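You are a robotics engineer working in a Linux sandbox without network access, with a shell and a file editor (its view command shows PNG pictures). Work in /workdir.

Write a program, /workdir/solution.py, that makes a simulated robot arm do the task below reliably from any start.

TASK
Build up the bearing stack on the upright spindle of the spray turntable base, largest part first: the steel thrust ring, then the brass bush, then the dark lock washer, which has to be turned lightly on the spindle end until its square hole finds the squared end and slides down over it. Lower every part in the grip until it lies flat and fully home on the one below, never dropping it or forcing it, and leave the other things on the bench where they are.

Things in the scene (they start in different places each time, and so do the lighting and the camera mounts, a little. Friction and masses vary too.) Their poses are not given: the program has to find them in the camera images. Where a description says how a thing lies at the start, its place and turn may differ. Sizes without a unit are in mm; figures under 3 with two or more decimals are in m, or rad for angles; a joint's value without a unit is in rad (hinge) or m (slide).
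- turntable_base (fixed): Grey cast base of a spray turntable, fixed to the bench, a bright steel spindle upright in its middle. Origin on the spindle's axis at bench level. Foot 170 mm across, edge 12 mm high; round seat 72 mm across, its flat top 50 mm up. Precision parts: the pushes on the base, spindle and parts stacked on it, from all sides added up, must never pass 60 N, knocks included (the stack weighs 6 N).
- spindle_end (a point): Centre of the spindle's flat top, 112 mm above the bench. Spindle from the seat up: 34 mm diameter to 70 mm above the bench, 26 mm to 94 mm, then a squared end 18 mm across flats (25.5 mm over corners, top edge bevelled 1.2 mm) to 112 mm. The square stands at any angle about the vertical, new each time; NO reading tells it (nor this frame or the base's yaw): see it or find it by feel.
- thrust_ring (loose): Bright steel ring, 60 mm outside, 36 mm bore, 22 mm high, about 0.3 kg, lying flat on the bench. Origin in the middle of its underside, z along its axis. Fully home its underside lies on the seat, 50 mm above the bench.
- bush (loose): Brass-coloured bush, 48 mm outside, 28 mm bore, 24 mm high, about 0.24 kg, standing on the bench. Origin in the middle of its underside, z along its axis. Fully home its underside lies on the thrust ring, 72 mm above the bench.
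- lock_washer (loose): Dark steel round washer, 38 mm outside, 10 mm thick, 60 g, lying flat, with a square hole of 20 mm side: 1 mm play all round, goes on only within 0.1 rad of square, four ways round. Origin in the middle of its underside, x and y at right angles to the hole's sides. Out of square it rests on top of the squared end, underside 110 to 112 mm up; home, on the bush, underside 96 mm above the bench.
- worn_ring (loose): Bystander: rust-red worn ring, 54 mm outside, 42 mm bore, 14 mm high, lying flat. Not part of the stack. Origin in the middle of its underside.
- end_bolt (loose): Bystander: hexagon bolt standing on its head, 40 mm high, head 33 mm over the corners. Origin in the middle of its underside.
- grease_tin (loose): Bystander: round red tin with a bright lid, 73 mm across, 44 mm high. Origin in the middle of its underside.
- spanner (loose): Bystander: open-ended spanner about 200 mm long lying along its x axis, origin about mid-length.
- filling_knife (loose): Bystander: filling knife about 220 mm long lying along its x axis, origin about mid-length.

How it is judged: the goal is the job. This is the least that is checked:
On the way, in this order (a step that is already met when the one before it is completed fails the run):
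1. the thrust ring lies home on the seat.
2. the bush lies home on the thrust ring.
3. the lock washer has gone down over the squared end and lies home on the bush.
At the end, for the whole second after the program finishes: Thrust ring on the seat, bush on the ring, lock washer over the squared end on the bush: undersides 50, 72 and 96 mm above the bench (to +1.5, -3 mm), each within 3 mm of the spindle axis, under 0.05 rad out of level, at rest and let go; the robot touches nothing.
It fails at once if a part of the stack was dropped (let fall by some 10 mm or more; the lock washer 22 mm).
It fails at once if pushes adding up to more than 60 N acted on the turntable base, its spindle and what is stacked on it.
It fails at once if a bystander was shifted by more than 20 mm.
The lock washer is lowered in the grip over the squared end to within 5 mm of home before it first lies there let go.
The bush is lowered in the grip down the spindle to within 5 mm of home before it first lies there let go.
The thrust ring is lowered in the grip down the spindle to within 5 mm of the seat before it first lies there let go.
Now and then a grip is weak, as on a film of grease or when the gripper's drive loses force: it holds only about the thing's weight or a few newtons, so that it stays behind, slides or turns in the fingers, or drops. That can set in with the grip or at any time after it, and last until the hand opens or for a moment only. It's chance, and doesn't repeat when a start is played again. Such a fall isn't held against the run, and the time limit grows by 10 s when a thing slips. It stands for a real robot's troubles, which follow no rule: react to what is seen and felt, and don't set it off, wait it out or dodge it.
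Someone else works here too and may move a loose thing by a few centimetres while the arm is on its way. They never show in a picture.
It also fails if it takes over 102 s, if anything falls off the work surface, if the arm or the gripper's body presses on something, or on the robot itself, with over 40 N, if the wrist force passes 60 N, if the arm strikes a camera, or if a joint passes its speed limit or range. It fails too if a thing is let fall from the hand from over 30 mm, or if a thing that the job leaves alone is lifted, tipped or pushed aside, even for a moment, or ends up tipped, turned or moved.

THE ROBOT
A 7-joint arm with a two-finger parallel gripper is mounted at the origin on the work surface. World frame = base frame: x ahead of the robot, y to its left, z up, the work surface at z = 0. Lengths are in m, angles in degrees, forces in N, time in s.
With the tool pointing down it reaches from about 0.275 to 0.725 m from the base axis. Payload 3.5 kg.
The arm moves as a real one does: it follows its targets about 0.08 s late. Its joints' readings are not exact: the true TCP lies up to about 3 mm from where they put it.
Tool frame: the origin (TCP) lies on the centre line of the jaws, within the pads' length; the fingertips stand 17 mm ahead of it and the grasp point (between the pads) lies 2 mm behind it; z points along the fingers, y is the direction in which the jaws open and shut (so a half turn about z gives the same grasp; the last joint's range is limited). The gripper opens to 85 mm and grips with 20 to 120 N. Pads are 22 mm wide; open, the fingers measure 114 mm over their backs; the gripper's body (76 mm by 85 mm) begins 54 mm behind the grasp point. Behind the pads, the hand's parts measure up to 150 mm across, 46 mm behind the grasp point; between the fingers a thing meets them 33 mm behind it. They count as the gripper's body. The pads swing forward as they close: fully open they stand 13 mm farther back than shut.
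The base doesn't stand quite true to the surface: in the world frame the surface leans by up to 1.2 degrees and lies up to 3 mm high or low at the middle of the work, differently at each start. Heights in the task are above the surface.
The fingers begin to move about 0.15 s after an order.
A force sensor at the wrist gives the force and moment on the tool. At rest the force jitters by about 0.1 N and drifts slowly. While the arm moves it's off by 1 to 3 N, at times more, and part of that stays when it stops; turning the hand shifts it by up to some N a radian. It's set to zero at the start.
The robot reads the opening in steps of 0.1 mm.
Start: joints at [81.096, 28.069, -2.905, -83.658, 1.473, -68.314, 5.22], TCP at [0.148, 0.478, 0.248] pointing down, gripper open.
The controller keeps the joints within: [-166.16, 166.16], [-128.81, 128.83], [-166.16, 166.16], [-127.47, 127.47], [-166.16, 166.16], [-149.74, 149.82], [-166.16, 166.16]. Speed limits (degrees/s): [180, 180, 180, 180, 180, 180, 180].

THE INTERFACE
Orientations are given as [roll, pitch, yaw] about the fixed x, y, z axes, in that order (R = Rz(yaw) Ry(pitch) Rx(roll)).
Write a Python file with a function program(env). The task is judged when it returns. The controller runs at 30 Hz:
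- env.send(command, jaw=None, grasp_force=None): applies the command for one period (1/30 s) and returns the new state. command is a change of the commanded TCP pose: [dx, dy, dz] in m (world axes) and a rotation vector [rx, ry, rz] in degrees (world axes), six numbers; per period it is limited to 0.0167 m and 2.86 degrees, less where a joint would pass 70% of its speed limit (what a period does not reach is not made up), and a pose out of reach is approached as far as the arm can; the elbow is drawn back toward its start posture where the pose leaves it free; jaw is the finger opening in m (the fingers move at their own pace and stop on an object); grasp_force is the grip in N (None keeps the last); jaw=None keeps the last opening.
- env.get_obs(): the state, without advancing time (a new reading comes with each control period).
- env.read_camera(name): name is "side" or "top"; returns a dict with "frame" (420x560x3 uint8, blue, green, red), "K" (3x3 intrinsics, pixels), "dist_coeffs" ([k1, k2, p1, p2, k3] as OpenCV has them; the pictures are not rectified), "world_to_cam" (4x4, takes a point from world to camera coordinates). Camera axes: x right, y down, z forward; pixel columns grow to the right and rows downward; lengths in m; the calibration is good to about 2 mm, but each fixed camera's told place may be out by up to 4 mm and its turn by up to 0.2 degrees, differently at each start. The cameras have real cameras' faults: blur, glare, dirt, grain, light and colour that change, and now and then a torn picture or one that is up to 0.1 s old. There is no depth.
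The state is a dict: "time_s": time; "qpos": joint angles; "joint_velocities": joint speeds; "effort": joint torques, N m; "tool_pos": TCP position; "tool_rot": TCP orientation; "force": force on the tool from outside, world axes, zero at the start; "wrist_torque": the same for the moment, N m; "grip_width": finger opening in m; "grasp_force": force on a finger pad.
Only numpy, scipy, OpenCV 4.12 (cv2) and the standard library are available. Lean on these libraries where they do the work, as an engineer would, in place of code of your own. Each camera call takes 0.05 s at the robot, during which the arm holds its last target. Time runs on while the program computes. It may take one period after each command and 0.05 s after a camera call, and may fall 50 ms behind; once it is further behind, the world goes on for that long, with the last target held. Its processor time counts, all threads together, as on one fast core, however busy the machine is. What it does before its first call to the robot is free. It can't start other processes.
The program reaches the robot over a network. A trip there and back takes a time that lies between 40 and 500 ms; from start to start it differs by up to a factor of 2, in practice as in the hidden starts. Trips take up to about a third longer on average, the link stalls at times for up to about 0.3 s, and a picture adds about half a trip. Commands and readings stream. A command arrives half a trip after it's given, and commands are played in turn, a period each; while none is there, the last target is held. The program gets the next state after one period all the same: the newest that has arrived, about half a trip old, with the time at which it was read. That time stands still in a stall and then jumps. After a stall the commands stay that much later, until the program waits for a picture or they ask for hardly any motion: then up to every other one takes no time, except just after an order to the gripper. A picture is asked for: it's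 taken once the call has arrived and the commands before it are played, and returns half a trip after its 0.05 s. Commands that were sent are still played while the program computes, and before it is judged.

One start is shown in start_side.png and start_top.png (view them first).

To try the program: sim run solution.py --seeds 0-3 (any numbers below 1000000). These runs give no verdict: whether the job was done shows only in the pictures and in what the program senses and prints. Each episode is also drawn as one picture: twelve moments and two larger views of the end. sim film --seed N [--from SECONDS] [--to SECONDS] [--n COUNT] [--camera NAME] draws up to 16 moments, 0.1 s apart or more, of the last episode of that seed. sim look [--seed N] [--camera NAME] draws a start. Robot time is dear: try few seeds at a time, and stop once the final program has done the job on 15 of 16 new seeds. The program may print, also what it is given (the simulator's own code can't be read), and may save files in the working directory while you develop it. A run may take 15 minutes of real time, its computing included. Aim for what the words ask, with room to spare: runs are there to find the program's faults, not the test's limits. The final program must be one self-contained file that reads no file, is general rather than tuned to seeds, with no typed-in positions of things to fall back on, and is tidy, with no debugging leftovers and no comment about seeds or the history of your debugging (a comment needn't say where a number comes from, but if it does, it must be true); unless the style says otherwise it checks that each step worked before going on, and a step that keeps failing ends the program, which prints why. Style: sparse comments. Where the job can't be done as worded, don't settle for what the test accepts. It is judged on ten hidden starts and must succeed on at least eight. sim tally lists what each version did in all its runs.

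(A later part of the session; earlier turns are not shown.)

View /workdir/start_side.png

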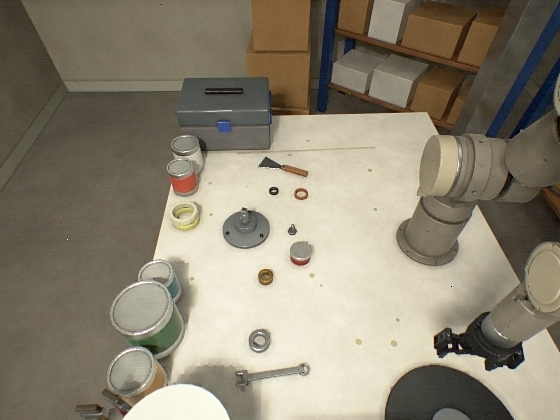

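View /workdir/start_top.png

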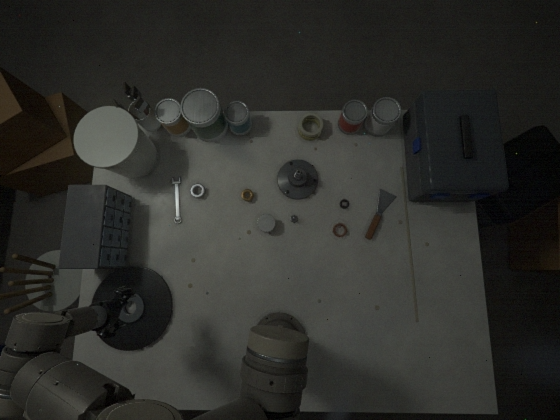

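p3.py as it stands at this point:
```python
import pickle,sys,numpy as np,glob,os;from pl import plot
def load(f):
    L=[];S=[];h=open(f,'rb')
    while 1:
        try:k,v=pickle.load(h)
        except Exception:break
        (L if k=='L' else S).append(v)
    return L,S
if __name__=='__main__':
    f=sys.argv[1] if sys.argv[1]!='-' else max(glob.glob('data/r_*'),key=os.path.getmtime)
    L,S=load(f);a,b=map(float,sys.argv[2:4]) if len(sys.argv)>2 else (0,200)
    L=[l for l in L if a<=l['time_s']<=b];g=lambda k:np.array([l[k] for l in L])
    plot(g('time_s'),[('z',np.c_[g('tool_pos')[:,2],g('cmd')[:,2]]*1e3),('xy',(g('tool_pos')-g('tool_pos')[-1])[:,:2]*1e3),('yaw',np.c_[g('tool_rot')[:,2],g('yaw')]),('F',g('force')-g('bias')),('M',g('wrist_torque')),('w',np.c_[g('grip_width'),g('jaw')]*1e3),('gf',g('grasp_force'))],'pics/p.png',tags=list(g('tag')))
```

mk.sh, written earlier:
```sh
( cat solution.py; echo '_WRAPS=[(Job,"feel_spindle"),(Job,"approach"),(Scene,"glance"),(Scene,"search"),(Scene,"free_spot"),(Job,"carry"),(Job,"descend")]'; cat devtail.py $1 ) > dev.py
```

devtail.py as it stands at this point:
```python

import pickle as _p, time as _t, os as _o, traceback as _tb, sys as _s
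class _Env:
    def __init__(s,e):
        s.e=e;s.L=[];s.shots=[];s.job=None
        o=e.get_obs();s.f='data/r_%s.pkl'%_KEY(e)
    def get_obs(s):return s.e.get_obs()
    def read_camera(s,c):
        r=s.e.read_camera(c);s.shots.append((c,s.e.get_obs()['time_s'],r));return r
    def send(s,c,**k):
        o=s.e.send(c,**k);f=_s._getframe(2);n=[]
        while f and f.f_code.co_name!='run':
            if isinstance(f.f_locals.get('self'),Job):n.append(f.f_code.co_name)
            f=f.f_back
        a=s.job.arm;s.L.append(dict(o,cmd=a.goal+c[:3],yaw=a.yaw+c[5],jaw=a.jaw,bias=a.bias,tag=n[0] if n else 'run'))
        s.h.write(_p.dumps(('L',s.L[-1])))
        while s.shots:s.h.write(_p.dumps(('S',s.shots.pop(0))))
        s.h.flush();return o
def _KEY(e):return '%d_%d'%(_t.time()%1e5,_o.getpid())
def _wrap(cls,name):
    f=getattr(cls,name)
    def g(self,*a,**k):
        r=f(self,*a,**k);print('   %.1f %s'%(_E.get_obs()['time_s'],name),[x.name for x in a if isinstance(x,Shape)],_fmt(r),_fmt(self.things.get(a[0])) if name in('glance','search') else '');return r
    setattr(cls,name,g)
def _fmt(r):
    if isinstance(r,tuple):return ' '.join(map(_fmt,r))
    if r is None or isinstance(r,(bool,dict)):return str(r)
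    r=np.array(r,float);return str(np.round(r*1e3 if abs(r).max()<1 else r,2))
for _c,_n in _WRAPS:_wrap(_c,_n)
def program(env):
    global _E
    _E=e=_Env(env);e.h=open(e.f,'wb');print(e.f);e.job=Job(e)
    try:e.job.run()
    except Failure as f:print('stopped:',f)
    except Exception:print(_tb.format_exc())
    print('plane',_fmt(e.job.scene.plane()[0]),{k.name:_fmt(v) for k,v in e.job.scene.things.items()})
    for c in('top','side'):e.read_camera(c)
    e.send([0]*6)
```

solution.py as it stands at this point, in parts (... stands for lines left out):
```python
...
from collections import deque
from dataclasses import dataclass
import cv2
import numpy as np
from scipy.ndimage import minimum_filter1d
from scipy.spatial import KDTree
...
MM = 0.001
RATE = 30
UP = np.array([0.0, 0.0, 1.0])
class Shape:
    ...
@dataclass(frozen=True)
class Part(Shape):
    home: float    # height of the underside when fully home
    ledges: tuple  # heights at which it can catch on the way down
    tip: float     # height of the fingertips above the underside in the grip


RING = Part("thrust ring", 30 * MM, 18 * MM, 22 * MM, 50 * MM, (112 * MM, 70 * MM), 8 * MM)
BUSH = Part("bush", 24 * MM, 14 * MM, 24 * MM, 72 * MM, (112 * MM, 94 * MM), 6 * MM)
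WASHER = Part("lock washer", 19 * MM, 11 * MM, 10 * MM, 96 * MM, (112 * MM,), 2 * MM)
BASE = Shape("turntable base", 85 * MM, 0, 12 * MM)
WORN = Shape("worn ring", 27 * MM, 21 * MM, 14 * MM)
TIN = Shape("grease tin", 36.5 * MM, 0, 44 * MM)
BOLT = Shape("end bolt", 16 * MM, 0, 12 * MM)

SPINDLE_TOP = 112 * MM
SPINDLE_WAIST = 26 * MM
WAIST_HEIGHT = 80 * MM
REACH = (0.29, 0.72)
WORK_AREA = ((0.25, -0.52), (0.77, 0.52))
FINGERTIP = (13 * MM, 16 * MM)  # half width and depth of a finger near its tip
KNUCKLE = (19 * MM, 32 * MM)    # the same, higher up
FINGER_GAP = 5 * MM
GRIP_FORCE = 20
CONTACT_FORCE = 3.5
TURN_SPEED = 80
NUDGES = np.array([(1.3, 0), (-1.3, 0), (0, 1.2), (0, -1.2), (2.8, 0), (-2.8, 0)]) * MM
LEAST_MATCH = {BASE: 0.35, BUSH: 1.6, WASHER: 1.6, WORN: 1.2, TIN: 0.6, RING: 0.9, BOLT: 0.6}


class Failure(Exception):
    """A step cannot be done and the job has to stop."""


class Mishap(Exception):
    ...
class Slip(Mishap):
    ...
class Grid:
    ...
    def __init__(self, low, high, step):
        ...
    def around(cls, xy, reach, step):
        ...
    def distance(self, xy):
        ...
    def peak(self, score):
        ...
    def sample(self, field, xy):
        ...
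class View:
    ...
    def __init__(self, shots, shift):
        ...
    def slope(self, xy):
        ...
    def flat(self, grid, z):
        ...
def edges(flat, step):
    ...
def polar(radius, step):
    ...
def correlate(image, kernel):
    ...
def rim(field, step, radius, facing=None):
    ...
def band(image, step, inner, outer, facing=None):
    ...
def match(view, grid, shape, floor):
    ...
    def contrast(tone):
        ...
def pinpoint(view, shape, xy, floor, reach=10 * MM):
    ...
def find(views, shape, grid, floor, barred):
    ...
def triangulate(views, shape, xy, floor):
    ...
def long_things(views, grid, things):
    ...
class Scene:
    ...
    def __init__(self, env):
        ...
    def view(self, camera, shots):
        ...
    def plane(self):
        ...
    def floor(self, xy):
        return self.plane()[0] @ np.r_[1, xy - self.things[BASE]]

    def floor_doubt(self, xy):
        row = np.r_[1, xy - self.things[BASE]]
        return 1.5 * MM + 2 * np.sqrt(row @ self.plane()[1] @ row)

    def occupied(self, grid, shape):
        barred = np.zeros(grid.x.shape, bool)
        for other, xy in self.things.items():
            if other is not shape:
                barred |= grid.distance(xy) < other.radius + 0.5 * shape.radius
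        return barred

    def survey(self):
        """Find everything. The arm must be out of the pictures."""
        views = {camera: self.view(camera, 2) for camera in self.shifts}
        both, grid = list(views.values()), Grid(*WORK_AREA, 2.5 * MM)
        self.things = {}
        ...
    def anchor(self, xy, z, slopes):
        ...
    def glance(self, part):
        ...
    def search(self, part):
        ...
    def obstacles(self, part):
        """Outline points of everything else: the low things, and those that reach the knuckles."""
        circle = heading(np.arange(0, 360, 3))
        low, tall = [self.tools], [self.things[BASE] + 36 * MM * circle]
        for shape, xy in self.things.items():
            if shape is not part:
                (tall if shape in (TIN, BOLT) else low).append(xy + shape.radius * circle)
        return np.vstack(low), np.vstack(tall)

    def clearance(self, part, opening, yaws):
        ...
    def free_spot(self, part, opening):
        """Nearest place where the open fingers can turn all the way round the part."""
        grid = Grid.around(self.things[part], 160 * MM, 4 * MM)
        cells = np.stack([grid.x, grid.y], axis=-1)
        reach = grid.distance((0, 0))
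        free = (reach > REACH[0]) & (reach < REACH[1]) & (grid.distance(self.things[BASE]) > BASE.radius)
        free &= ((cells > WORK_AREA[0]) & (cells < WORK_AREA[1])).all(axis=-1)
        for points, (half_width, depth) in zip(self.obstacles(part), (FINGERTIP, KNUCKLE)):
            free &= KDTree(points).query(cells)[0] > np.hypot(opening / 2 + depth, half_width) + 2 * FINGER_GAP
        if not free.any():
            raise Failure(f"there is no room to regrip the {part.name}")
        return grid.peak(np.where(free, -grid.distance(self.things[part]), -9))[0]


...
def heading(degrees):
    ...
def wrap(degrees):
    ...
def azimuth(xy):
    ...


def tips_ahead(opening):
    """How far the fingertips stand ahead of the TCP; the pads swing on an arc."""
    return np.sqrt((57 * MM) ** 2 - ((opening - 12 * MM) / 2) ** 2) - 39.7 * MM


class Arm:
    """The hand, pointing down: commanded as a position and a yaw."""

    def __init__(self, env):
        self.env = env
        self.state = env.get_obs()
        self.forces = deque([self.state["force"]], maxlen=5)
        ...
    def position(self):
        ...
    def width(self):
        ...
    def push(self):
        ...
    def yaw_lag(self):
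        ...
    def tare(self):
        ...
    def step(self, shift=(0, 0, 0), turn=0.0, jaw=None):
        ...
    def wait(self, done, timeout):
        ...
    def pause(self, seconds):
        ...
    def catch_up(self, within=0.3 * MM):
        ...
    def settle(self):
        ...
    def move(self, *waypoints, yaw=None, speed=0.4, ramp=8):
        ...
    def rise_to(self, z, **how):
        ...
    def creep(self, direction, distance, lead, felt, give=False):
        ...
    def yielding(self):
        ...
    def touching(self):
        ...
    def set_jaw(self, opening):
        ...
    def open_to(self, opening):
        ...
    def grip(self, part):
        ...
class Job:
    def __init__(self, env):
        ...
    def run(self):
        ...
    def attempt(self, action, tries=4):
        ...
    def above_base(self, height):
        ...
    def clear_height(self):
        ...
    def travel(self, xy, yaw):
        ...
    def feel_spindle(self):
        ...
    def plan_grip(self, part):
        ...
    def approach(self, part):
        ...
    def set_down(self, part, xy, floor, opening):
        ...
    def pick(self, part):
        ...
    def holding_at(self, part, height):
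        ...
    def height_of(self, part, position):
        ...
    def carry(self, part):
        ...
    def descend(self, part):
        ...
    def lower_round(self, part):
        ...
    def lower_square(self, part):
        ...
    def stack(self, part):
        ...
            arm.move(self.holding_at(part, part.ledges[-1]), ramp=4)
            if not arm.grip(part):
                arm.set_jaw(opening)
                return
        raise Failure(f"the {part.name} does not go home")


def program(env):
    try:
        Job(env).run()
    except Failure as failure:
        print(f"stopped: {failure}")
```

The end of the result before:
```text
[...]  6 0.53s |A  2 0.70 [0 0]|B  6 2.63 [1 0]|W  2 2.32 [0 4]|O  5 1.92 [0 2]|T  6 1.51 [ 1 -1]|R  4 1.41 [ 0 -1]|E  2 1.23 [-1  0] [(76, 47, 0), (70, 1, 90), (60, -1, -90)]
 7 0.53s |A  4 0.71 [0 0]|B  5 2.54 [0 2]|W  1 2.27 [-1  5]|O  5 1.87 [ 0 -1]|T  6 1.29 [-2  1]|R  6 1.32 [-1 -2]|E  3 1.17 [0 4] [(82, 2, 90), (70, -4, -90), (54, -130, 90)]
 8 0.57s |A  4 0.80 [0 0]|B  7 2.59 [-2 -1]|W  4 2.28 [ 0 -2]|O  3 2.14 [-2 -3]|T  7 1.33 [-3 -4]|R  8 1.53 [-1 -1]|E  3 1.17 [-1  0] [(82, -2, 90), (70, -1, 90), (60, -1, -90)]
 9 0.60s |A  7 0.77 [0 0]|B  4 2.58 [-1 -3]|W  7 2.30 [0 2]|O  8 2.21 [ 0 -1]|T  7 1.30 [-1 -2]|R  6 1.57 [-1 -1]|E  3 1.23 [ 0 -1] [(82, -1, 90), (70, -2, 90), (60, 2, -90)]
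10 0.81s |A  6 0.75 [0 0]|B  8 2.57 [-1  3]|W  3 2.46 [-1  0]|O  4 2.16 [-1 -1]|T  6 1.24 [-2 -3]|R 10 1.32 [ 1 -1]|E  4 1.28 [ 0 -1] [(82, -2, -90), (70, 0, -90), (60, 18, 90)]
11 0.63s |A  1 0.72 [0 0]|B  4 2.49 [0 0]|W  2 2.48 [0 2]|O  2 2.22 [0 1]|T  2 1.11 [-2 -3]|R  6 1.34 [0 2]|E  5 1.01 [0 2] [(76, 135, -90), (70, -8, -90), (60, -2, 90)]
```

```bash
cd /workdir; sh mk.sh; sim run dev.py --seeds 0; python3 p3.py -
```

View /workdir/pics/p.png

```text
seed 0: ran (80.83 s, 0.18 s of it while the program computed)
  peaks (forces smoothed over 0.04 s; joint_speed as a share of its limit): {'wrist_N': 15.35, 'joint_speed': 0.4}
  printed:
    data/r_18431_6030.pkl
       16.6 feel_spindle [] [568.7   64.45] 2.68 
       18.5 glance ['thrust ring'] True [525.04 358.95]
       22.2 approach ['thrust ring'] 82.0 90.0 6.13 
       27.2 carry ['thrust ring'] None 
       33.8 descend ['thrust ring'] 50.88 
    landed 0.05088205074128632
    34.9 s: the thrust ring is home
       37.2 glance ['bush'] True [ 490.99 -293.3 ]
       42.1 approach ['bush'] 70.0 -90.0 -1.07 
       48.0 carry ['bush'] None 
       56.1 descend ['bush'] 71.69 
    landed 0.07169373698983271
    57.2 s: the bush is home
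       59.9 glance ['lock washer'] True [ 566.09 -359.9 ]
       63.2 approach ['lock washer'] 60.0 90.0 -1.94 
       69.3 carry ['lock washer'] None 
       71.3 descend ['lock washer'] 113.14 
    rest 0.11314291514981259 0.0
       74.1 descend ['lock washer'] 112.24 
    rest 0.1122446512454143 -17.278182369633278
       77.0 descend ['lock washer'] 97.51 
    landed 0.09751197224659257
    78.3 s: the lock washer is home
    plane [ 2.69 -1.8  10.9 ] {'turntable base': '[568.7   64.45]', 'worn ring': '[445.17 280.6 ]', 'grease tin': '[411.23  65.39]', 'end bolt': '[415.62 -70.55]'}
seed 0 drawn, picture: /workdir/pics/film_15_0.png
1 run
```

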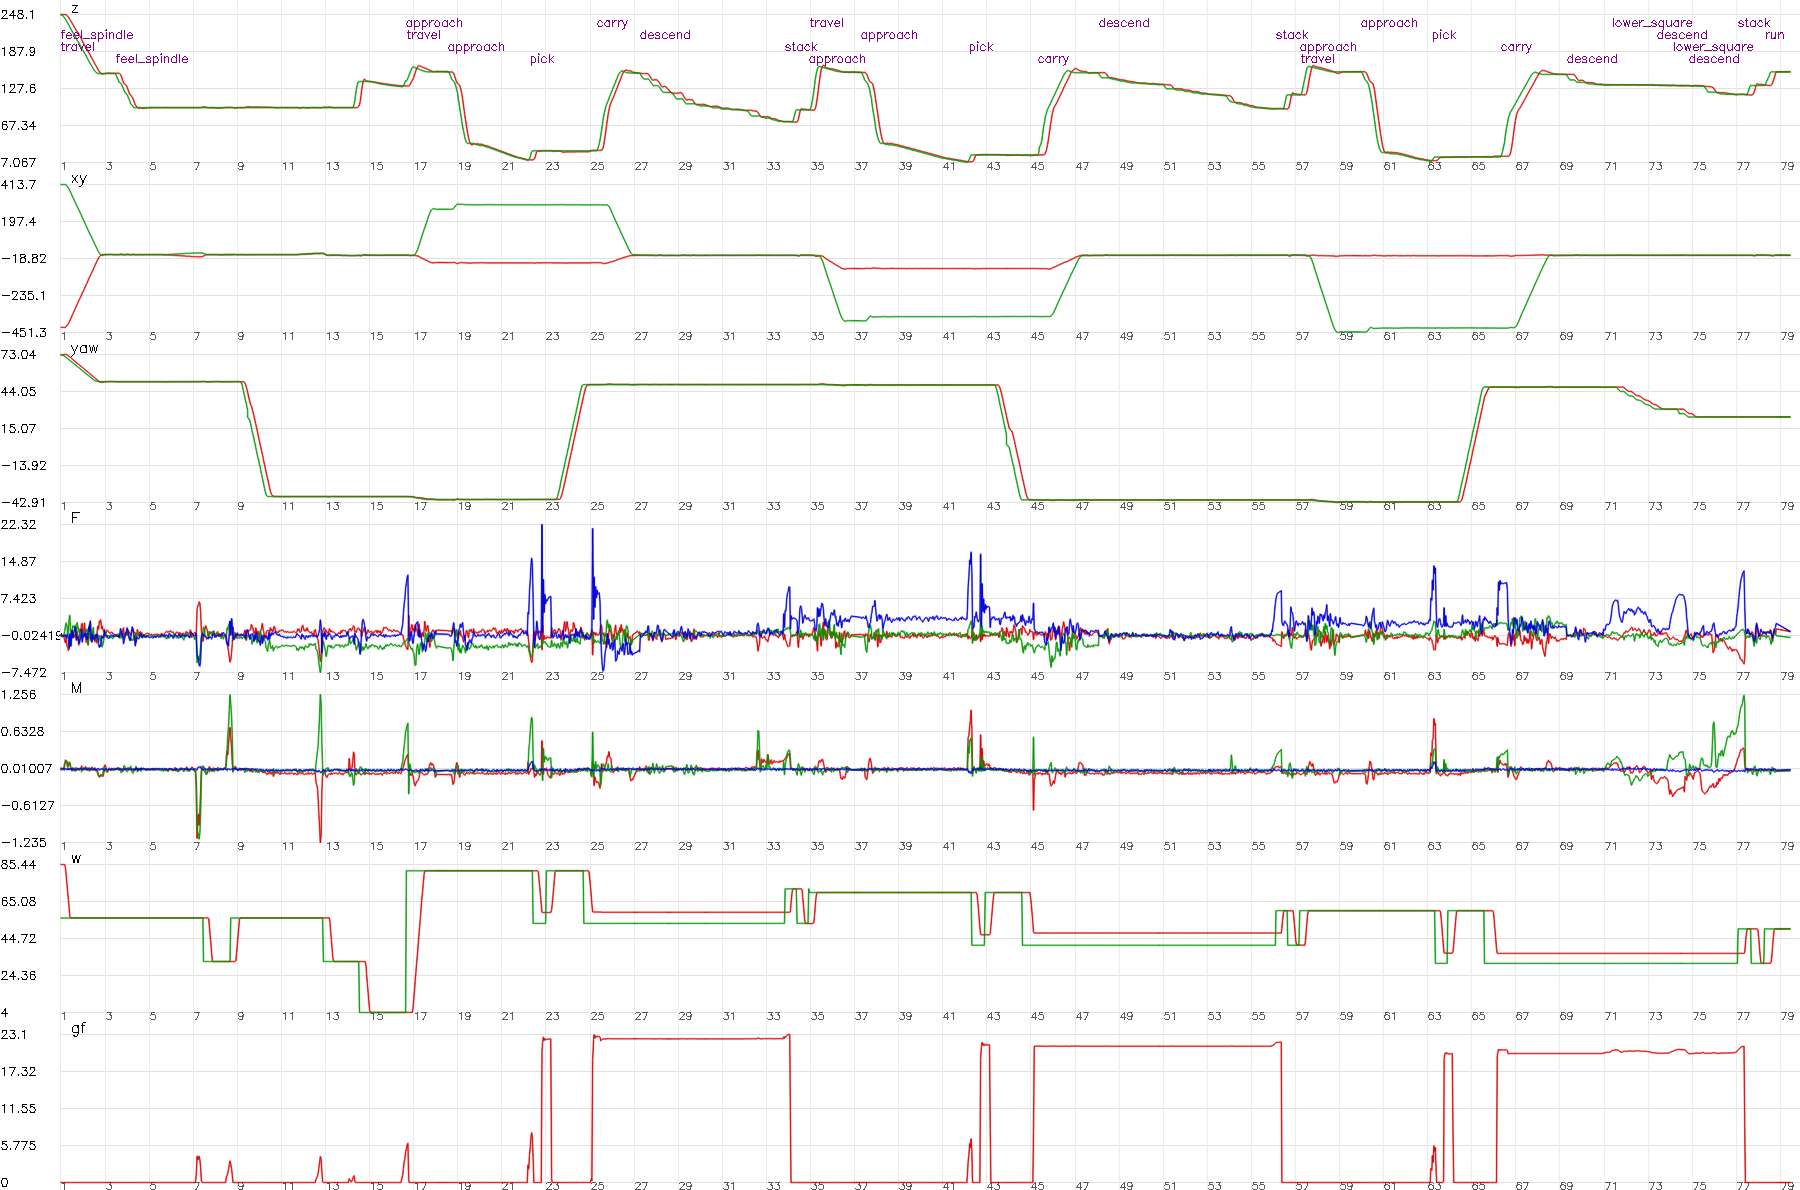

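```bash
cd /workdir; python3 p3.py - 69 78.5
```

View /workdir/pics/p.png

View /workdir/pics/film_15_0.png

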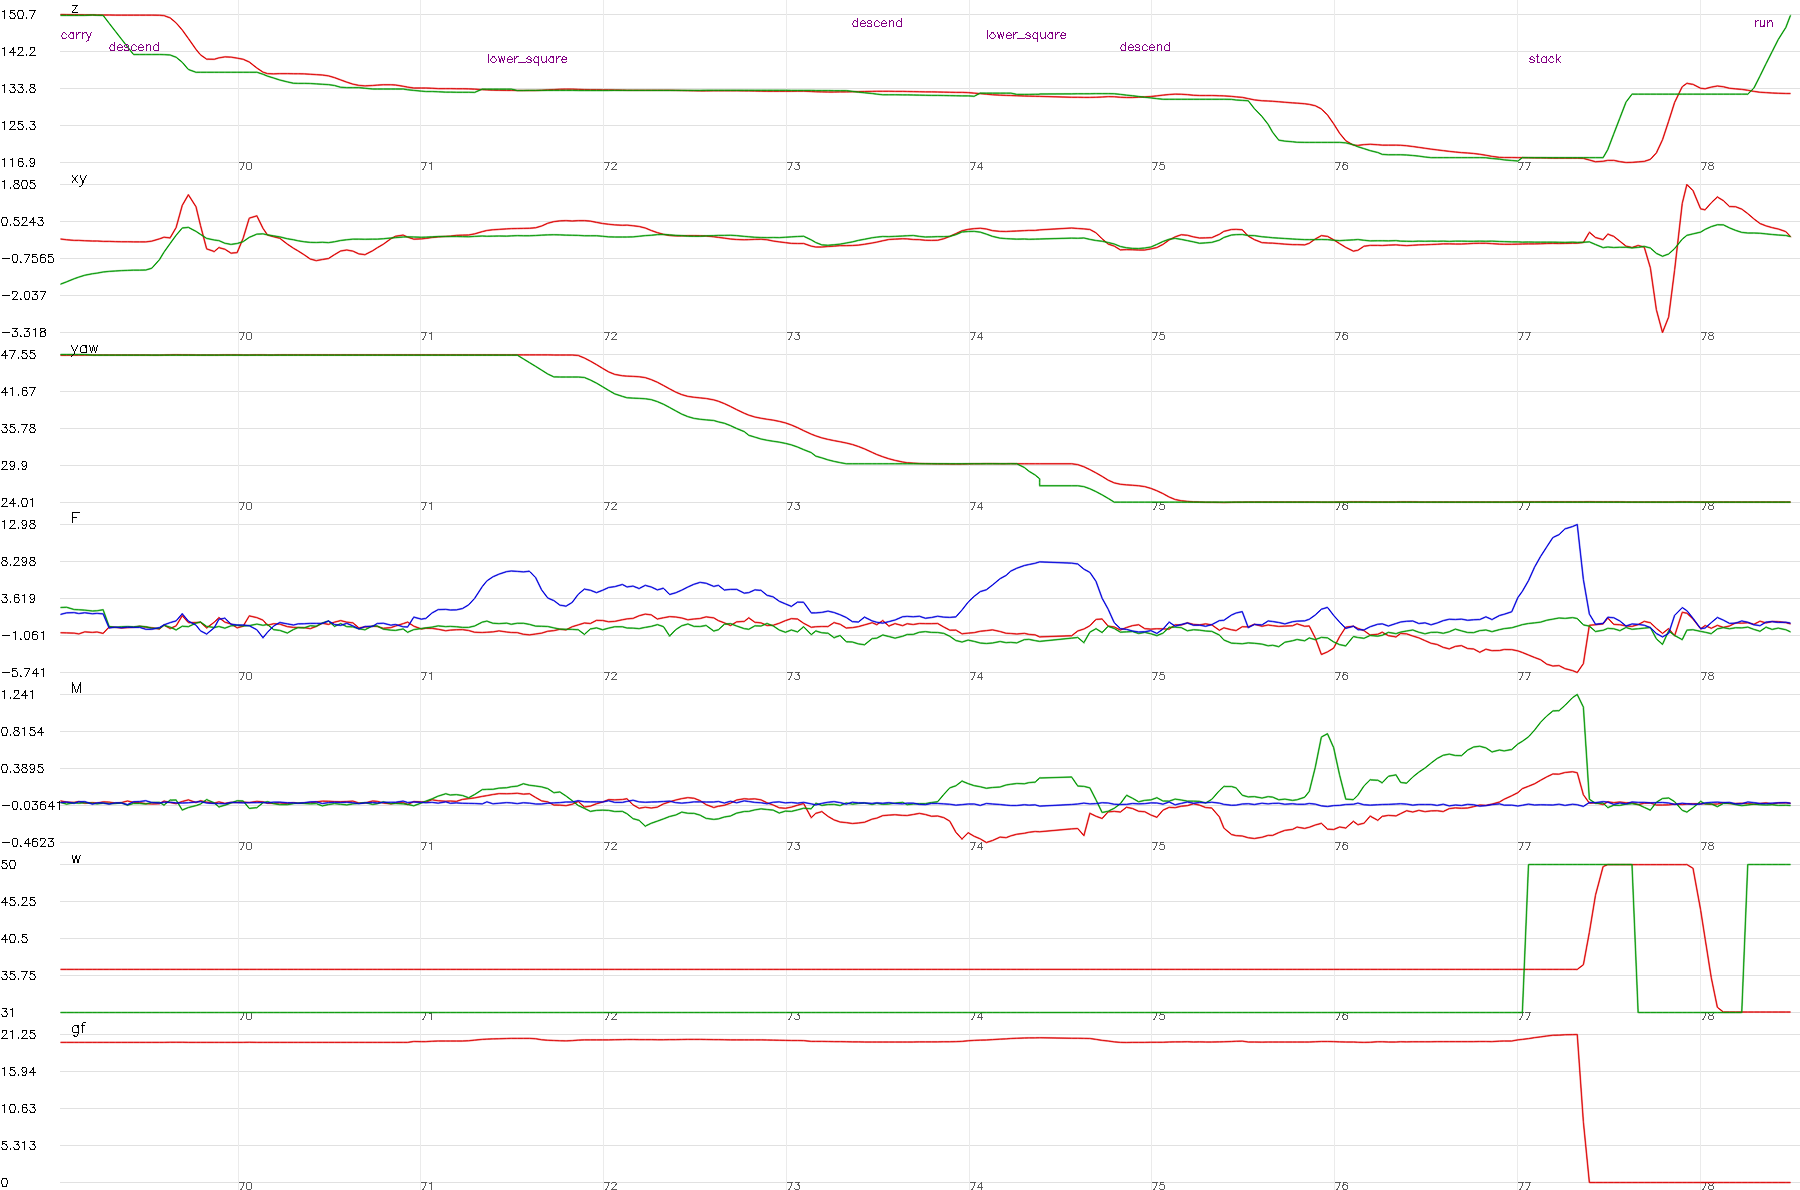

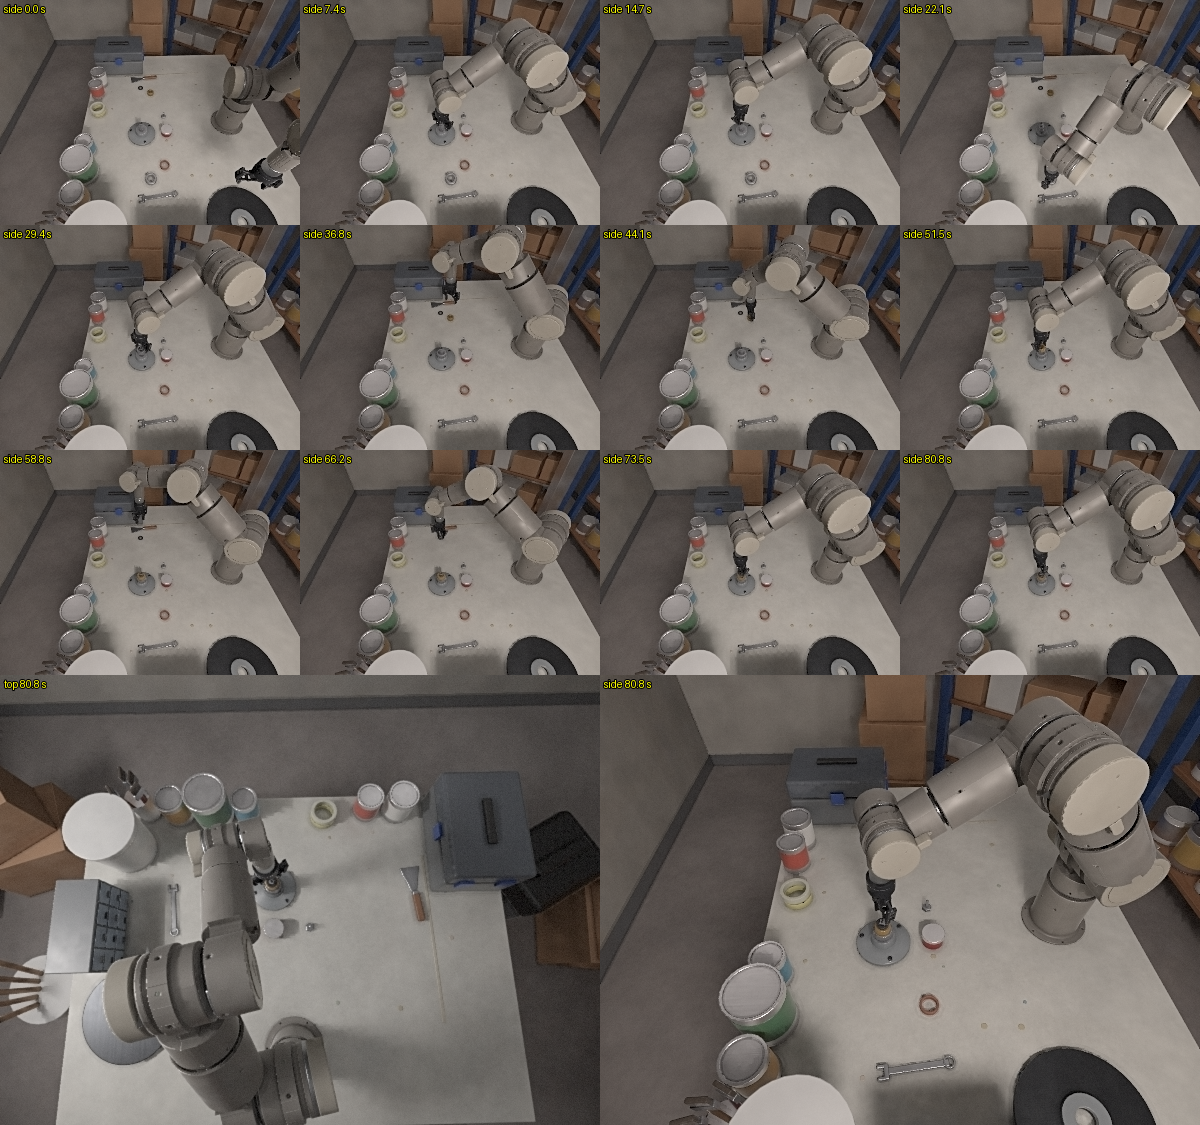

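```bash
cd /workdir; python3 - <<'E'
s=open('solution.py').read()
i=s.index('class Arm:');j=s.index('def program(env)')
new='''class Arm:
    """The hand, pointing down: commanded as a position and a yaw."""

    def __init__(self, env):
        self.env = env
        self.state = env.get_obs()
        self.forces = deque([self.state["force"]], maxlen=4)
        self.goal, self.yaw = self.position, self.state["tool_rot"][2]
        self.held = None
        self.tare()

    @property
    def position(self):
        return np.array(self.state["tool_pos"])

    @property
    def width(self):
        return self.state["grip_width"]

    @property
    def push(self):
        return self.state["force"] - self.bias

    @property
    def yaw_lag(self):
        return wrap(self.yaw - self.state["tool_rot"][2])

    def tare(self):
        self.bias = np.mean(self.forces, axis=0)

    def touching(self):
        return self.state["grasp_force"] > 0.15

    def landed(self):
        return self.push[2] > CONTACT_FORCE

    def step(self, shift=(0, 0, 0), turn=0.0, jaw=None):
        self.state = self.env.send([*shift, 0, 0, turn], jaw=jaw, grasp_force=GRIP_FORCE)
        self.forces.append(self.state["force"])
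        self.goal, self.yaw = self.goal + shift, self.yaw + turn
        if self.held and self.width < 2 * self.held.radius - 4.5 * MM:
            part, self.held = self.held, None
            raise Slip(f"the {part.name} slipped from the fingers")

    def wait(self, done, timeout):
        """Hold still until done() is true; returns whether it came true."""
        end = self.state["time_s"] + timeout
        while not done():
            if self.state["time_s"] > end:
                return False
            self.step()
        return True

    def pause(self, seconds):
        self.wait(lambda: False, seconds)

    def sync(self):
        self.goal, self.yaw = self.position, self.yaw - self.yaw_lag

    def catch_up(self, within=0.5 * MM):
        """Wait for the arm to arrive. If it stays short, the controller has clipped a command."""
        def arrived():
            return np.linalg.norm(self.goal - self.position) < within and abs(self.yaw_lag) < 1

        if not self.wait(arrived, 1.5):
            goal, yaw = self.goal, self.yaw
            self.sync()
            self.move(goal, yaw=yaw, speed=0.1)
            self.wait(arrived, 1.0)

    def move(self, *waypoints, yaw=None, speed=0.4, ramp=8):
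        """Follow straight legs with rounded corners; any turn is made on the last leg."""
        path = [np.r_[self.goal, self.yaw]]
        for i, point in enumerate(waypoints, 1):
            end = np.r_[point, yaw if yaw is not None and i == len(waypoints) else self.yaw]
            leg = end - path[-1]
            periods = max(np.linalg.norm(leg[:3]) / speed, abs(leg[3]) / TURN_SPEED, 1 / RATE) * RATE
            path.extend(np.linspace(path[-1], end, int(np.ceil(periods)) + 1)[1:])
        window = np.hanning(ramp + 2)[1:-1]
        steps = [np.convolve(axis, window / window.sum()) for axis in np.diff(path, axis=0).T]
        for step in np.transpose(steps):
            self.step(step[:3], step[3])

    def move_z(self, z, **how):
        self.move([*self.goal[:2], z], **how)

    def creep(self, direction, distance, lead, felt, give=False):
        """Advance until felt() is true and return where that was, or None after `distance`.

        The command never runs more than `lead` ahead of the readings, which
        bounds the contact force however late the link is.
        """
        end = self.goal @ direction + distance
        deadline = self.state["time_s"] + 2 + distance / lead
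        while self.state["time_s"] < deadline:
            if felt():
                contact = self.position
                self.step(direction * ((contact - self.goal) @ direction))
                return contact
            room = end - self.goal @ direction
            if room < 1e-6:
                return None
            advance = np.clip(lead - (self.goal - self.position) @ direction, 0, min(lead / 7, room))
            self.step(direction * advance + (self.yielding() if give else 0))
        raise Mishap("the arm does not follow")

    def creep_down(self, z, lead, felt):
        return self.creep(-UP, self.goal[2] - z, lead, felt)

    def yielding(self):
        """A small step that gives way to any sideways push."""
        side = self.push * [1, 1, 0]
        size = np.linalg.norm(side)
        return side / max(size, 1) * np.clip(size - 1.5, 0, 4) * 0.4 * MM / RATE

    def set_jaw(self, opening):
        self.held = None
        self.step(jaw=opening)

    def open_to(self, opening):
        self.set_jaw(opening)
        if not self.wait(lambda: abs(self.width - opening) < 1.5 * MM, 2.0):
            raise Mishap("the fingers are blocked")

    def grip(self, part):
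        """Close on the part, but never far enough to reach the spindle; True if it is there."""
        size = 2 * part.radius
        self.set_jaw(size - 7 * MM)
        self.wait(lambda: self.width < size + 1.5 * MM, 1.2)
        self.pause(0.12)
        if -3 * MM < self.width - size < 1.5 * MM and self.touching():
            self.held = part
        return self.held is part


# ---------------------------------------------------------------- the job

class Job:
    def __init__(self, env):
        self.arm, self.scene = Arm(env), Scene(env)
        self.parked = self.arm.goal[:2], self.arm.yaw

    def run(self):
        slopes = self.attempt(self.scene.survey)
        self.arm.step()
        self.arm.sync()
        self.scene.anchor(*self.attempt(self.feel_spindle), slopes)
        for part in (RING, BUSH, WASHER):
            self.attempt(lambda: self.stack(part))
            del self.scene.things[part]
            self.report(f"the {part.name} is home")
        self.arm.move_z(self.clear_height() + 20 * MM, speed=0.2, ramp=12)

    def report(self, news):
        print(f"{self.arm.state['time_s']:.1f} s: {news}")

    def attempt(self, action, tries=4):
        for _ in range(tries):
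            try:
                return action()
            except Mishap as mishap:
                self.report(mishap)
                reason = mishap
        raise Failure(f"{reason} ({tries} tries)")

    def on_axis(self, height):
        """Point on the spindle's axis, which leans with the bench."""
        z, *slopes = self.scene.plane()[0]
        return np.r_[self.scene.things[BASE] - np.array(slopes) * (height - WAIST_MIDDLE), z + height]

    def clear_height(self):
        return self.on_axis(SPINDLE_TOP + 35 * MM)[2]

    def travel(self, xy, yaw, opening):
        """Go up clear of the spindle, then over to xy."""
        arm, z = self.arm, self.clear_height()
        arm.set_jaw(opening)
        climb = [[*arm.goal[:2], z + 12 * MM]] if arm.goal[2] < z - MM else []
        arm.move(*climb, [*xy, z], yaw=yaw, ramp=12)

    # ---- the spindle

    def feel_across(self, wide, narrow):
        """Centre the jaws on the spindle's waist by touching it with each pad in turn."""
        arm = self.arm
        axis = np.r_[heading(arm.yaw + 90), 0]
        centres = []
        for sign, opening, lead in ((1, wide, 5 * MM), (-1, narrow, 2.5 * MM)):
            arm.open_to(opening)
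            arm.wait(lambda: not arm.touching(), 1.0)
            contact = arm.creep(sign * axis, opening / 2, lead, arm.touching)
            if contact is None:
                raise Mishap("the fingers do not feel the spindle")
            centres.append(contact @ axis - sign * (arm.width - SPINDLE_WAIST) / 2)
            arm.move(arm.goal + axis * (np.mean(centres) - arm.goal @ axis), speed=0.1, ramp=5)
        print("centres", np.diff(centres) * 1e3)
        if abs(centres[0] - centres[1]) > 1.5 * MM:
            raise Mishap("what the fingers feel is not the spindle's waist")
        arm.set_jaw(wide)

    def feel_spindle(self):
        """Axis of the spindle and height of the bench under it."""
        arm, wide, narrow, shut = self.arm, 54 * MM, 33 * MM, 4 * MM
        seen = self.scene.things[BASE]
        self.travel(seen, azimuth(seen) + 45, wide)
        arm.catch_up(3 * MM)
        arm.move_z(WAIST_MIDDLE - 5 * MM + tips_ahead(narrow), speed=0.1)
        arm.catch_up(MM)
        self.feel_across(wide, narrow)
        arm.move(arm.goal, yaw=arm.yaw - 90, ramp=4)
        arm.catch_up()
        self.feel_across(wide, narrow)
        centre, on_top = arm.goal[:2], SPINDLE_TOP + tips_ahead(shut)
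        arm.move_z(on_top + 9 * MM, speed=0.2)
        arm.open_to(shut)
        contact = arm.creep_down(on_top - 11 * MM, 1.8 * MM, arm.touching)
        if contact is None:
            raise Mishap("the fingers do not feel the spindle's top")
        return centre, contact[2] - on_top

    # ---- picking

    def plan_grip(self, part):
        """Opening, first yaw, and the quarter turn to the second grip (0 where there is no room)."""
        middle = azimuth(self.scene.things[part])
        yaws = middle + np.arange(-180, 180, 5)
        turns = np.where(yaws > middle, -90, 90)
        effort = abs(yaws - self.arm.yaw) * 0.05 * MM + 9 * (abs(yaws - middle) > 100)
        for spare in (22 * MM, 16 * MM):
            opening = 2 * part.radius + spare
            gaps = self.scene.clearance(part, opening, yaws)
            sweeps = minimum_filter1d(gaps, 19, mode="wrap")[np.arange(len(yaws)) + turns // 10]
            best = np.argmax(np.minimum(sweeps, 3 * FINGER_GAP) - effort - (sweeps < FINGER_GAP))
            if sweeps[best] >= FINGER_GAP and not self.scene.on_base(part):
                return opening, yaws[best], turns[best]
        best = np.argmax(np.minimum(gaps, 4 * FINGER_GAP) - 0.2 * effort)
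        return opening, yaws[best], 0

    def hover(self, part):
        """Go above the part, a little behind it as the side camera sees it, and look again."""
        opening, yaw, _ = self.plan_grip(part)
        self.travel(self.scene.things[part] - [0, 25 * MM], yaw, opening)
        if not self.scene.glance(part):
            self.report(f"the {part.name} is not where it was")
            self.travel(*self.parked, opening)
            self.scene.search(part)
            self.travel(self.scene.things[part], self.plan_grip(part)[1], opening)

    def straddle(self, part, opening, yaw):
        """Bring the open fingers down around the part until they touch; returns that height."""
        arm, xy = self.arm, self.scene.things[part]
        floor, doubt = self.scene.floor(xy) + tips_ahead(opening), self.scene.floor_doubt(xy)
        if self.scene.on_base(part):
            floor, doubt = floor + BASE.height, doubt + 1.5 * BASE.height
        arm.set_jaw(opening)
        arm.move([*xy, arm.goal[2] - 10 * MM], yaw=yaw, ramp=5)
        arm.move_z(floor + part.height + doubt, speed=0.3, ramp=12)
        arm.catch_up(2 * MM)
        contact = arm.creep_down(floor + doubt, 3.2 * MM, arm.touching)
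        if contact is None:
            contact = arm.creep_down(floor - doubt - 4 * MM, 2 * MM, arm.touching)
        if contact is None or contact[2] > floor + doubt + 3 * MM:
            raise Mishap(f"the fingers did not come down on the bench beside the {part.name}")
        return contact[2] - tips_ahead(opening)

    def set_aside(self, part, opening, slack):
        """Stand the held part on the nearest free spot; `slack` is how low it may hang."""
        arm, xy = self.arm, self.scene.free_spot(part, opening)
        down = self.scene.floor(xy) + grip_height(part)
        z = max(arm.goal[2] + 25 * MM, down + 55 * MM)
        self.carry(part, [*arm.goal[:2], z], [*xy, z], [*xy, down + slack])
        self.scene.things[part] = xy
        if arm.creep_down(down - slack, 1.5 * MM, arm.landed) is None:
            self.report(f"the {part.name} slid in the fingers")
        arm.open_to(opening)

    def close_on(self, part, opening):
        if not self.arm.grip(part):
            self.arm.open_to(opening)
            raise Mishap(f"the fingers did not close on the {part.name}")

    def pick(self, part):
        """Grip twice, a quarter turn apart, which leaves the part centred in the hand."""
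        arm, scene = self.arm, self.scene
        self.hover(part)
        opening, yaw, turn = self.plan_grip(part)
        floor = self.straddle(part, opening, yaw)
        arm.move_z(floor + grip_height(part), ramp=6)
        self.close_on(part, opening)
        if scene.on_base(part):
            self.set_aside(part, opening, 12 * MM)
            raise Mishap(f"the {part.name} had to be lifted off the base first")
        scene.touches.append((scene.things[part], floor))
        if turn:
            arm.open_to(opening)
        else:
            self.set_aside(part, opening, 4 * MM)
            turn = -90 if arm.yaw > azimuth(arm.goal) else 90
        arm.move(arm.goal, yaw=arm.yaw + turn, ramp=4)
        self.close_on(part, opening)

    def carry(self, part, *waypoints):
        arm = self.arm
        try:
            arm.move(*waypoints, speed=0.35, ramp=12)
            arm.catch_up(MM)
        except Slip:
            self.scene.things[part] = arm.position[:2]
            raise
        arm.pause(0.1)
        arm.tare()

    # ---- stacking

    def holding_at(self, part, height):
        """TCP position that puts the held part on the spindle with its underside at that height."""
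        return self.on_axis(height) + UP * grip_height(part)

    def height_of(self, part, position):
        return position[2] - self.holding_at(part, 0)[2]

    def bring_over(self, part):
        over = self.holding_at(part, SPINDLE_TOP + part.height - part.tip)
        back = (self.arm.goal - over) * [1, 1, 0]
        near = over + back * min(80 * MM / np.linalg.norm(back), 1) + UP * 12 * MM
        self.carry(part, self.arm.goal + UP * 65 * MM, near, over)

    def descend(self, part):
        """Lower the held part, slowly wherever it could land; returns the height where it did."""
        arm = self.arm
        stages = [(part.ledges[0] + part.height - part.tip, 7 * MM)]
        for ledge in part.ledges:
            stages += [(ledge + 2 * MM, 3.5 * MM), (ledge - 2 * MM, (1 if part is WASHER else 2) * MM)]
        stages += [(part.home + 2.5 * MM, 3.5 * MM), (part.home - 4 * MM, 0.9 * MM)]
        for height, lead in stages:
            distance = self.height_of(part, arm.goal) - height
            if distance > 0:
                down = self.on_axis(0) - self.on_axis(1)
                contact = arm.creep(down / np.linalg.norm(down), distance, lead, arm.landed, give=True)
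                if contact is not None:
                    return self.height_of(part, contact)
        return None

    def shift_over(self, part, offset):
        """Lift the part off what it rests on and move it to an offset from the axis, in hand axes."""
        arm = self.arm
        arm.move_z(arm.goal[2] + 1.5 * MM, ramp=4)
        xy = self.on_axis(self.height_of(part, arm.goal))[:2] + offset @ heading(arm.yaw + np.array([0, 90]))
        arm.move([*xy, arm.goal[2]], ramp=4)
        arm.catch_up()
        arm.tare()

    def take_back(self, part):
        self.arm.move_z(self.holding_at(part, SPINDLE_TOP + 15 * MM)[2], speed=0.04)
        self.set_aside(part, 2 * part.radius + 22 * MM, 12 * MM)
        raise Mishap(f"the {part.name} would not go down the spindle")

    def lower_round(self, part):
        nudges = iter(NUDGES)
        while (height := self.descend(part)) is not None and height > part.ledges[-1] - 5 * MM:
            print("caught", height, self.arm.push)
            nudge = next(nudges, None)
            if nudge is None:
                self.take_back(part)
            self.shift_over(part, nudge)
        return height

    def turn_lightly(self, sense, stop):
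        """Turn under a light load until the load falls away or the yaw `stop` is reached."""
        arm = self.arm
        twist = arm.state["wrist_torque"][2]
        arm.wait(lambda: arm.push[2] > TURN_LOAD - 1, 0.1)
        while sense * (stop - arm.yaw) > 0:
            jammed = abs(arm.state["wrist_torque"][2] - twist) > 0.1
            if jammed:
                print("jammed")
                arm.step(turn=-arm.yaw_lag - 2 * sense)
            if jammed or arm.push[2] < TURN_LOAD / 2:
                return
            lift = np.clip(arm.push[2] - TURN_LOAD, -2, 10) * 0.12 * MM / RATE
            arm.step(UP * lift + arm.yielding(), sense * np.clip(6 - abs(arm.yaw_lag), 0, 0.75))

    def lower_square(self, part):
        arm = self.arm
        for nudge in (*NUDGES[:2], None):
            sense = -1 if arm.yaw > azimuth(arm.goal) else 1
            stop = arm.yaw + sense * 105
            for _ in range(12):
                height = self.descend(part)
                if height is None or height < SPINDLE_TOP - 7 * MM:
                    return height
                if sense * (stop - arm.yaw) <= 0:
                    break
                self.turn_lightly(sense, stop)
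            if nudge is None:
                self.take_back(part)
            self.shift_over(part, nudge)

    def regain(self, part, height):
        """Grip the part if it rests on the spindle at that height."""
        arm, target = self.arm, self.holding_at(part, height)
        arm.open_to(2 * part.radius + 16 * MM)
        arm.move([*target[:2], max(target[2], arm.goal[2])], speed=0.1)
        if arm.creep_down(target[2], 3.5 * MM, arm.touching) is not None:
            raise Mishap(f"the {part.name} lies in the fingers' way")
        return arm.grip(part)

    def stack(self, part):
        arm = self.arm
        self.pick(part)
        for regained in range(3):
            try:
                if not regained:
                    self.bring_over(part)
                height = self.lower_square(part) if part is WASHER else self.lower_round(part)
            except Slip as slip:
                if np.linalg.norm(arm.position[:2] - self.scene.things[BASE]) > 30 * MM:
                    raise
                self.report(slip)
                height = None
            arm.open_to(2 * part.radius + 16 * MM)
            seated = height is not None and abs(height - part.home) < 2.5 * MM
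            # Past a washer that slid, the fingertips land on the bush at much the same height.
            if seated and part is not WASHER:
                return
            if not any(self.regain(part, ledge) for ledge in part.ledges):
                if not seated and not self.regain(part, part.home):
                    raise Mishap(f"the {part.name} is not on the spindle")
                arm.open_to(2 * part.radius + 16 * MM)
                return
            self.report(f"the {part.name} stayed up on the spindle")
            self.shift_over(part, np.zeros(2))
        raise Failure(f"the {part.name} does not go home")


'''
s=s[:i]+new+s[j:]
s=s.replace('''class Arm:''','''def grip_height(part):
    """Height of the TCP above the underside of the held part."""
    return part.tip + tips_ahead(2 * part.radius)


class Arm:''')
s=s.replace("(112 * MM, 70 * MM), 8 * MM","(70 * MM,), 8 * MM").replace("(112 * MM, 94 * MM), 6 * MM","(112 * MM, 94 * MM), 9 * MM")
s=s.replace("WAIST_HEIGHT = 80 * MM","WAIST_MIDDLE = 87 * MM").replace("TURN_SPEED = 80","TURN_LOAD = 5.0\nTURN_SPEED = 80")
s=s.replace("WASHER: 1.6, WORN: 1.2, TIN: 0.6, RING: 0.9, BOLT: 0.6","WASHER: 1.75, WORN: 1.3, TIN: 0.55, RING: 0.9, BOLT: 0.85").replace("BUSH: 1.6","BUSH: 1.8")
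s=s.replace('''    def occupied(self, grid, shape):
        barred = np.zeros(grid.x.shape, bool)
        for other, xy in self.things.items():
            if other is not shape:
                barred |= grid.distance(xy) < other.radius + 0.5 * shape.radius
        return barred
''','''    def on_base(self, part):
        return np.linalg.norm(self.things[part] - self.things[BASE]) < BASE.radius + part.radius - 5 * MM

    def occupied(self, grid, shape):
        """Cells where the shape cannot be. A dropped part may lie on the base's foot."""
        barred = np.zeros(grid.x.shape, bool)
        for other, xy in self.things.items():
            if other is not shape:
                radius = SEAT_RADIUS if other is BASE and shape in self.things else other.radius
                barred |= grid.distance(xy) < radius + 0.5 * shape.radius
        return barred
''')
s=s.replace("SPINDLE_TOP = 112","SEAT_RADIUS = 36 * MM\nSPINDLE_TOP = 112").replace("self.things[BASE] + 36 * MM * circle","self.things[BASE] + SEAT_RADIUS * circle")
s=s.replace('''            if shape is not part:
                (tall''','''            if shape is not part and not (shape is BASE and self.on_base(part)):
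                (tall''')
s=s.replace('''        free = (reach > REACH[0]) & (reach < REACH[1]) & (grid.distance(self.things[BASE]) > BASE.radius)
''','''        free = (reach > REACH[0]) & (reach < REACH[1])
        free &= grid.distance(self.things[BASE]) > BASE.radius + opening / 2 + FINGERTIP[1] + 2 * FINGER_GAP
''')
s=s.replace("low, tall = [self.tools], [","low, tall = [self.tools, np.zeros((1, 2))], [") if False else s
open('solution.py','w').write(s)
t=open('devtail.py').read().replace("jaw=a.jaw","jaw=s.jaw").replace("o=s.e.send(c,**k);","o=s.e.send(c,**k);s.jaw=k.get('jaw') or getattr(s,'jaw',.085);")
open('devtail.py','w').write(t)
E
sed -i 's/"approach"/"straddle"/' mk.sh
cat > play.py <<'E'

_d=Job.descend
def _play(self,part):
    h=_d(self,part);a=self.arm
    if h is not None and h<part.home+4*MM:
        a.move_z(a.goal[2]+3*MM);c=self.holding_at(part,part.home+3*MM);a.pause(.4);out=[]
        for ax in(0,90):
            d=np.r_[heading(a.yaw+ax),0];r=[]
            for sg in(1,-1):
                m=a.state['wrist_torque'][:2]
                p=a.creep(sg*d,4*MM,1.2*MM,lambda:-sg*(np.array([-1,1])*(a.state['wrist_torque'][:2]-m)[::-1])@d[:2]>.2 and a.push@d*sg<-1)
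                r.append(np.nan if p is None else (p-c)@d*1e3)
                if sg==1:a.move(a.goal-d*.8*MM,ramp=3);a.pause(.3)
            a.move(a.goal+d*(np.mean(r)*MM-(a.goal-c)@d) if np.isfinite(r).all() else a.goal,ramp=3);a.pause(.3);out.append('c%.2f w%.2f'%(np.mean(r),r[0]-r[1]))
        print('PLAY',part.name,out,'yaw',round(a.yaw),'q3',a.state['qpos'][2].round(1));h=_d(self,part)
    return h
Job.descend=_play
E
sh mk.sh play.py; sim run dev.py --seeds 1-3
```

```text
seed 1: ran (99.9 s, 0.46 s of it while the program computed)
  peaks (forces smoothed over 0.04 s; joint_speed as a share of its limit): {'wrist_N': 27.61, 'joint_speed': 0.41}
  printed:
    data/r_18798_7084.pkl
    centres [-0.16979442]
    centres [-0.13755971]
       15.9 feel_spindle [] [568.05 -75.05] -2.08 
       17.5 glance ['thrust ring'] True [ 386.72 -176.06]
       21.1 straddle ['thrust ring'] 1.76 
       26.1 carry ['thrust ring'] None 
       31.4 descend ['thrust ring'] 50.83 
    PLAY thrust ring ['c-0.78 w2.18', 'c0.21 w2.13'] yaw 41 q3 1.1
       37.8 descend ['thrust ring'] 50.84 
    38.3 s: the thrust ring is home
       40.5 glance ['bush'] True [536.07 346.44]
       45.1 straddle ['bush'] -1.57 
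       45.9 free_spot ['bush'] [536.07 334.44] 
       47.2 carry ['bush'] None 
       53.1 carry ['bush'] None 
       56.4 descend ['bush'] 94.19 
    caught 0.0941917831808492 [-1.49364778  1.13963379  4.88092542]
       61.3 descend ['bush'] 94.25 
    caught 0.09425066652482522 [-1.96630553  0.55146468  3.61731906]
       66.5 descend ['bush'] 72.47 
    PLAY bush ['c-1.91 w2.11', 'c0.15 w2.09'] yaw -12 q3 1.0
       73.6 descend ['bush'] 72.49 
    74.0 s: the bush is home
       75.9 glance ['lock washer'] True [ 527.55 -379.55]
       78.9 straddle ['lock washer'] -1.13 
       84.1 carry ['lock washer'] None 
       85.7 descend ['lock washer'] 111.02 
       86.3 descend ['lock washer'] 111.01 
       87.8 descend ['lock washer'] 110.05 
       90.3 descend ['lock washer'] 95.22 
    PLAY lock washer ['c-1.34 w0.67', 'c-0.22 w0.32'] yaw -68 q3 1.6
       95.4 descend ['lock washer'] 95.24 
    97.3 s: the lock washer is home
    plane [ -1.8  -16.92  -0.63] {'turntable base': '[568.05 -75.05]', 'worn ring': '[618.83 243.71]', 'grease tin': '[455.05  49.52]', 'end bolt': '[440.06 -52.23]'}
seed 2: ran (87.27 s, 0.78 s of it while the program computed)
  peaks (forces smoothed over 0.04 s; joint_speed as a share of its limit): {'wrist_N': 23.12, 'joint_speed': 0.41}; upsets: ['thrust_ring was moved 19 mm at 16.5 s']
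  printed:
    data/r_18798_7080.pkl
    centres [-0.2671921]
    centres [-0.13946233]
       15.5 feel_spindle [] [ 527.45 -101.95] -2.45 
       17.3 glance ['thrust ring'] True [526.96 197.9 ]
       21.3 straddle ['thrust ring'] 1.89 
       26.3 carry ['thrust ring'] None 
       31.7 descend ['thrust ring'] 50.97 
    PLAY thrust ring ['c-0.15 w2.12', 'c-0.07 w2.11'] yaw 31 q3 -1.5
       37.9 descend ['thrust ring'] 50.94 
    38.3 s: the thrust ring is home
       40.4 glance ['bush'] True [633.21 325.83]
       44.4 straddle ['bush'] 3.95 
       49.9 carry ['bush'] None 
       54.7 descend ['bush'] 73.86 
    PLAY bush ['c-1.04 w2.25', 'c0.10 w2.09'] yaw 117 q3 -1.3
       60.5 descend ['bush'] 73.82 
    60.9 s: the bush is home
       62.4 glance ['lock washer'] True [ 610.46 -239.1 ]
       65.3 straddle ['lock washer'] -4.33 
       70.0 carry ['lock washer'] None 
       71.8 descend ['lock washer'] 110.43 
       74.8 descend ['lock washer'] 109.96 
       77.5 descend ['lock washer'] 95.51 
    PLAY lock washer ['c-0.13 w0.93', 'c0.04 w0.94'] yaw 56 q3 -0.7
       83.0 descend ['lock washer'] 95.45 
    84.8 s: the lock washer is home
    plane [-2.34  0.88 14.21] {'turntable base': '[ 527.45 -101.95]', 'worn ring': '[ 445.01 -281.5 ]', 'grease tin': '[477.82  42.78]', 'end bolt': '[399.43 -31.74]'}
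seed 3: ran (91.36 s, 0.69 s of it while the program computed)
  peaks (forces smoothed over 0.04 s; joint_speed as a share of its limit): {'wrist_N': 18.63, 'joint_speed': 0.51}; upsets: ['thrust_ring was moved 25 mm at 3.2 s']
  printed:
    data/r_18798_7082.pkl
    centres [-0.29097675]
    centres [-0.06446188]
       15.7 feel_spindle [] [531.15 -13.8 ] -2.54 
       17.2 glance ['thrust ring'] True [ 414.66 -208.12]
       21.3 straddle ['thrust ring'] -5.1 
       25.8 carry ['thrust ring'] None 
       30.2 descend ['thrust ring'] 51.49 
    PLAY thrust ring ['c-0.87 w2.09', 'c-0.23 w2.08'] yaw 43 q3 -1.8
       35.8 descend ['thrust ring'] 51.46 
    36.2 s: the thrust ring is home
       38.1 glance ['bush'] True [ 637.78 -323.7 ]
       41.7 straddle ['bush'] -2.16 
       47.0 carry ['bush'] None 
       50.1 descend ['bush'] 92.62 
    caught 0.09262437596357835 [-2.3780036   1.97705399  1.07527137]
       53.7 descend ['bush'] 93.68 
    caught 0.09367621425115048 [-2.9589095   0.23571167  4.43074924]
       58.7 descend ['bush'] 71.26 
    PLAY bush ['c-1.64 w2.09', 'c-0.03 w2.10'] yaw -47 q3 -2.2
       64.8 descend ['bush'] 71.26 
    65.2 s: the bush is home
       66.6 glance ['lock washer'] True [491.74 185.49]
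       69.1 straddle ['lock washer'] -1.88 
       73.4 carry ['lock washer'] None 
       74.8 descend ['lock washer'] 111.26 
       75.1 descend ['lock washer'] 111.25 
       78.8 descend ['lock washer'] 110.86 
       80.4 descend ['lock washer'] 97.1 
    PLAY lock washer ['c-0.96 w2.19', 'c0.06 w1.99'] yaw -9 q3 -2.6
       87.1 descend ['lock washer'] 97.12 
    89.0 s: the lock washer is home
    plane [-2.38 13.21  4.5 ] {'turntable base': '[531.15 -13.8 ]', 'worn ring': '[571.88 235.45]', 'grease tin': '[407.15 144.57]', 'end bolt': '[389.6  -73.98]'}
seed 1 drawn, picture: /workdir/pics/film_18_1.png
seed 2 drawn, picture: /workdir/pics/film_18_2.png
seed 3 drawn, picture: /workdir/pics/film_18_3.png
3 run
```

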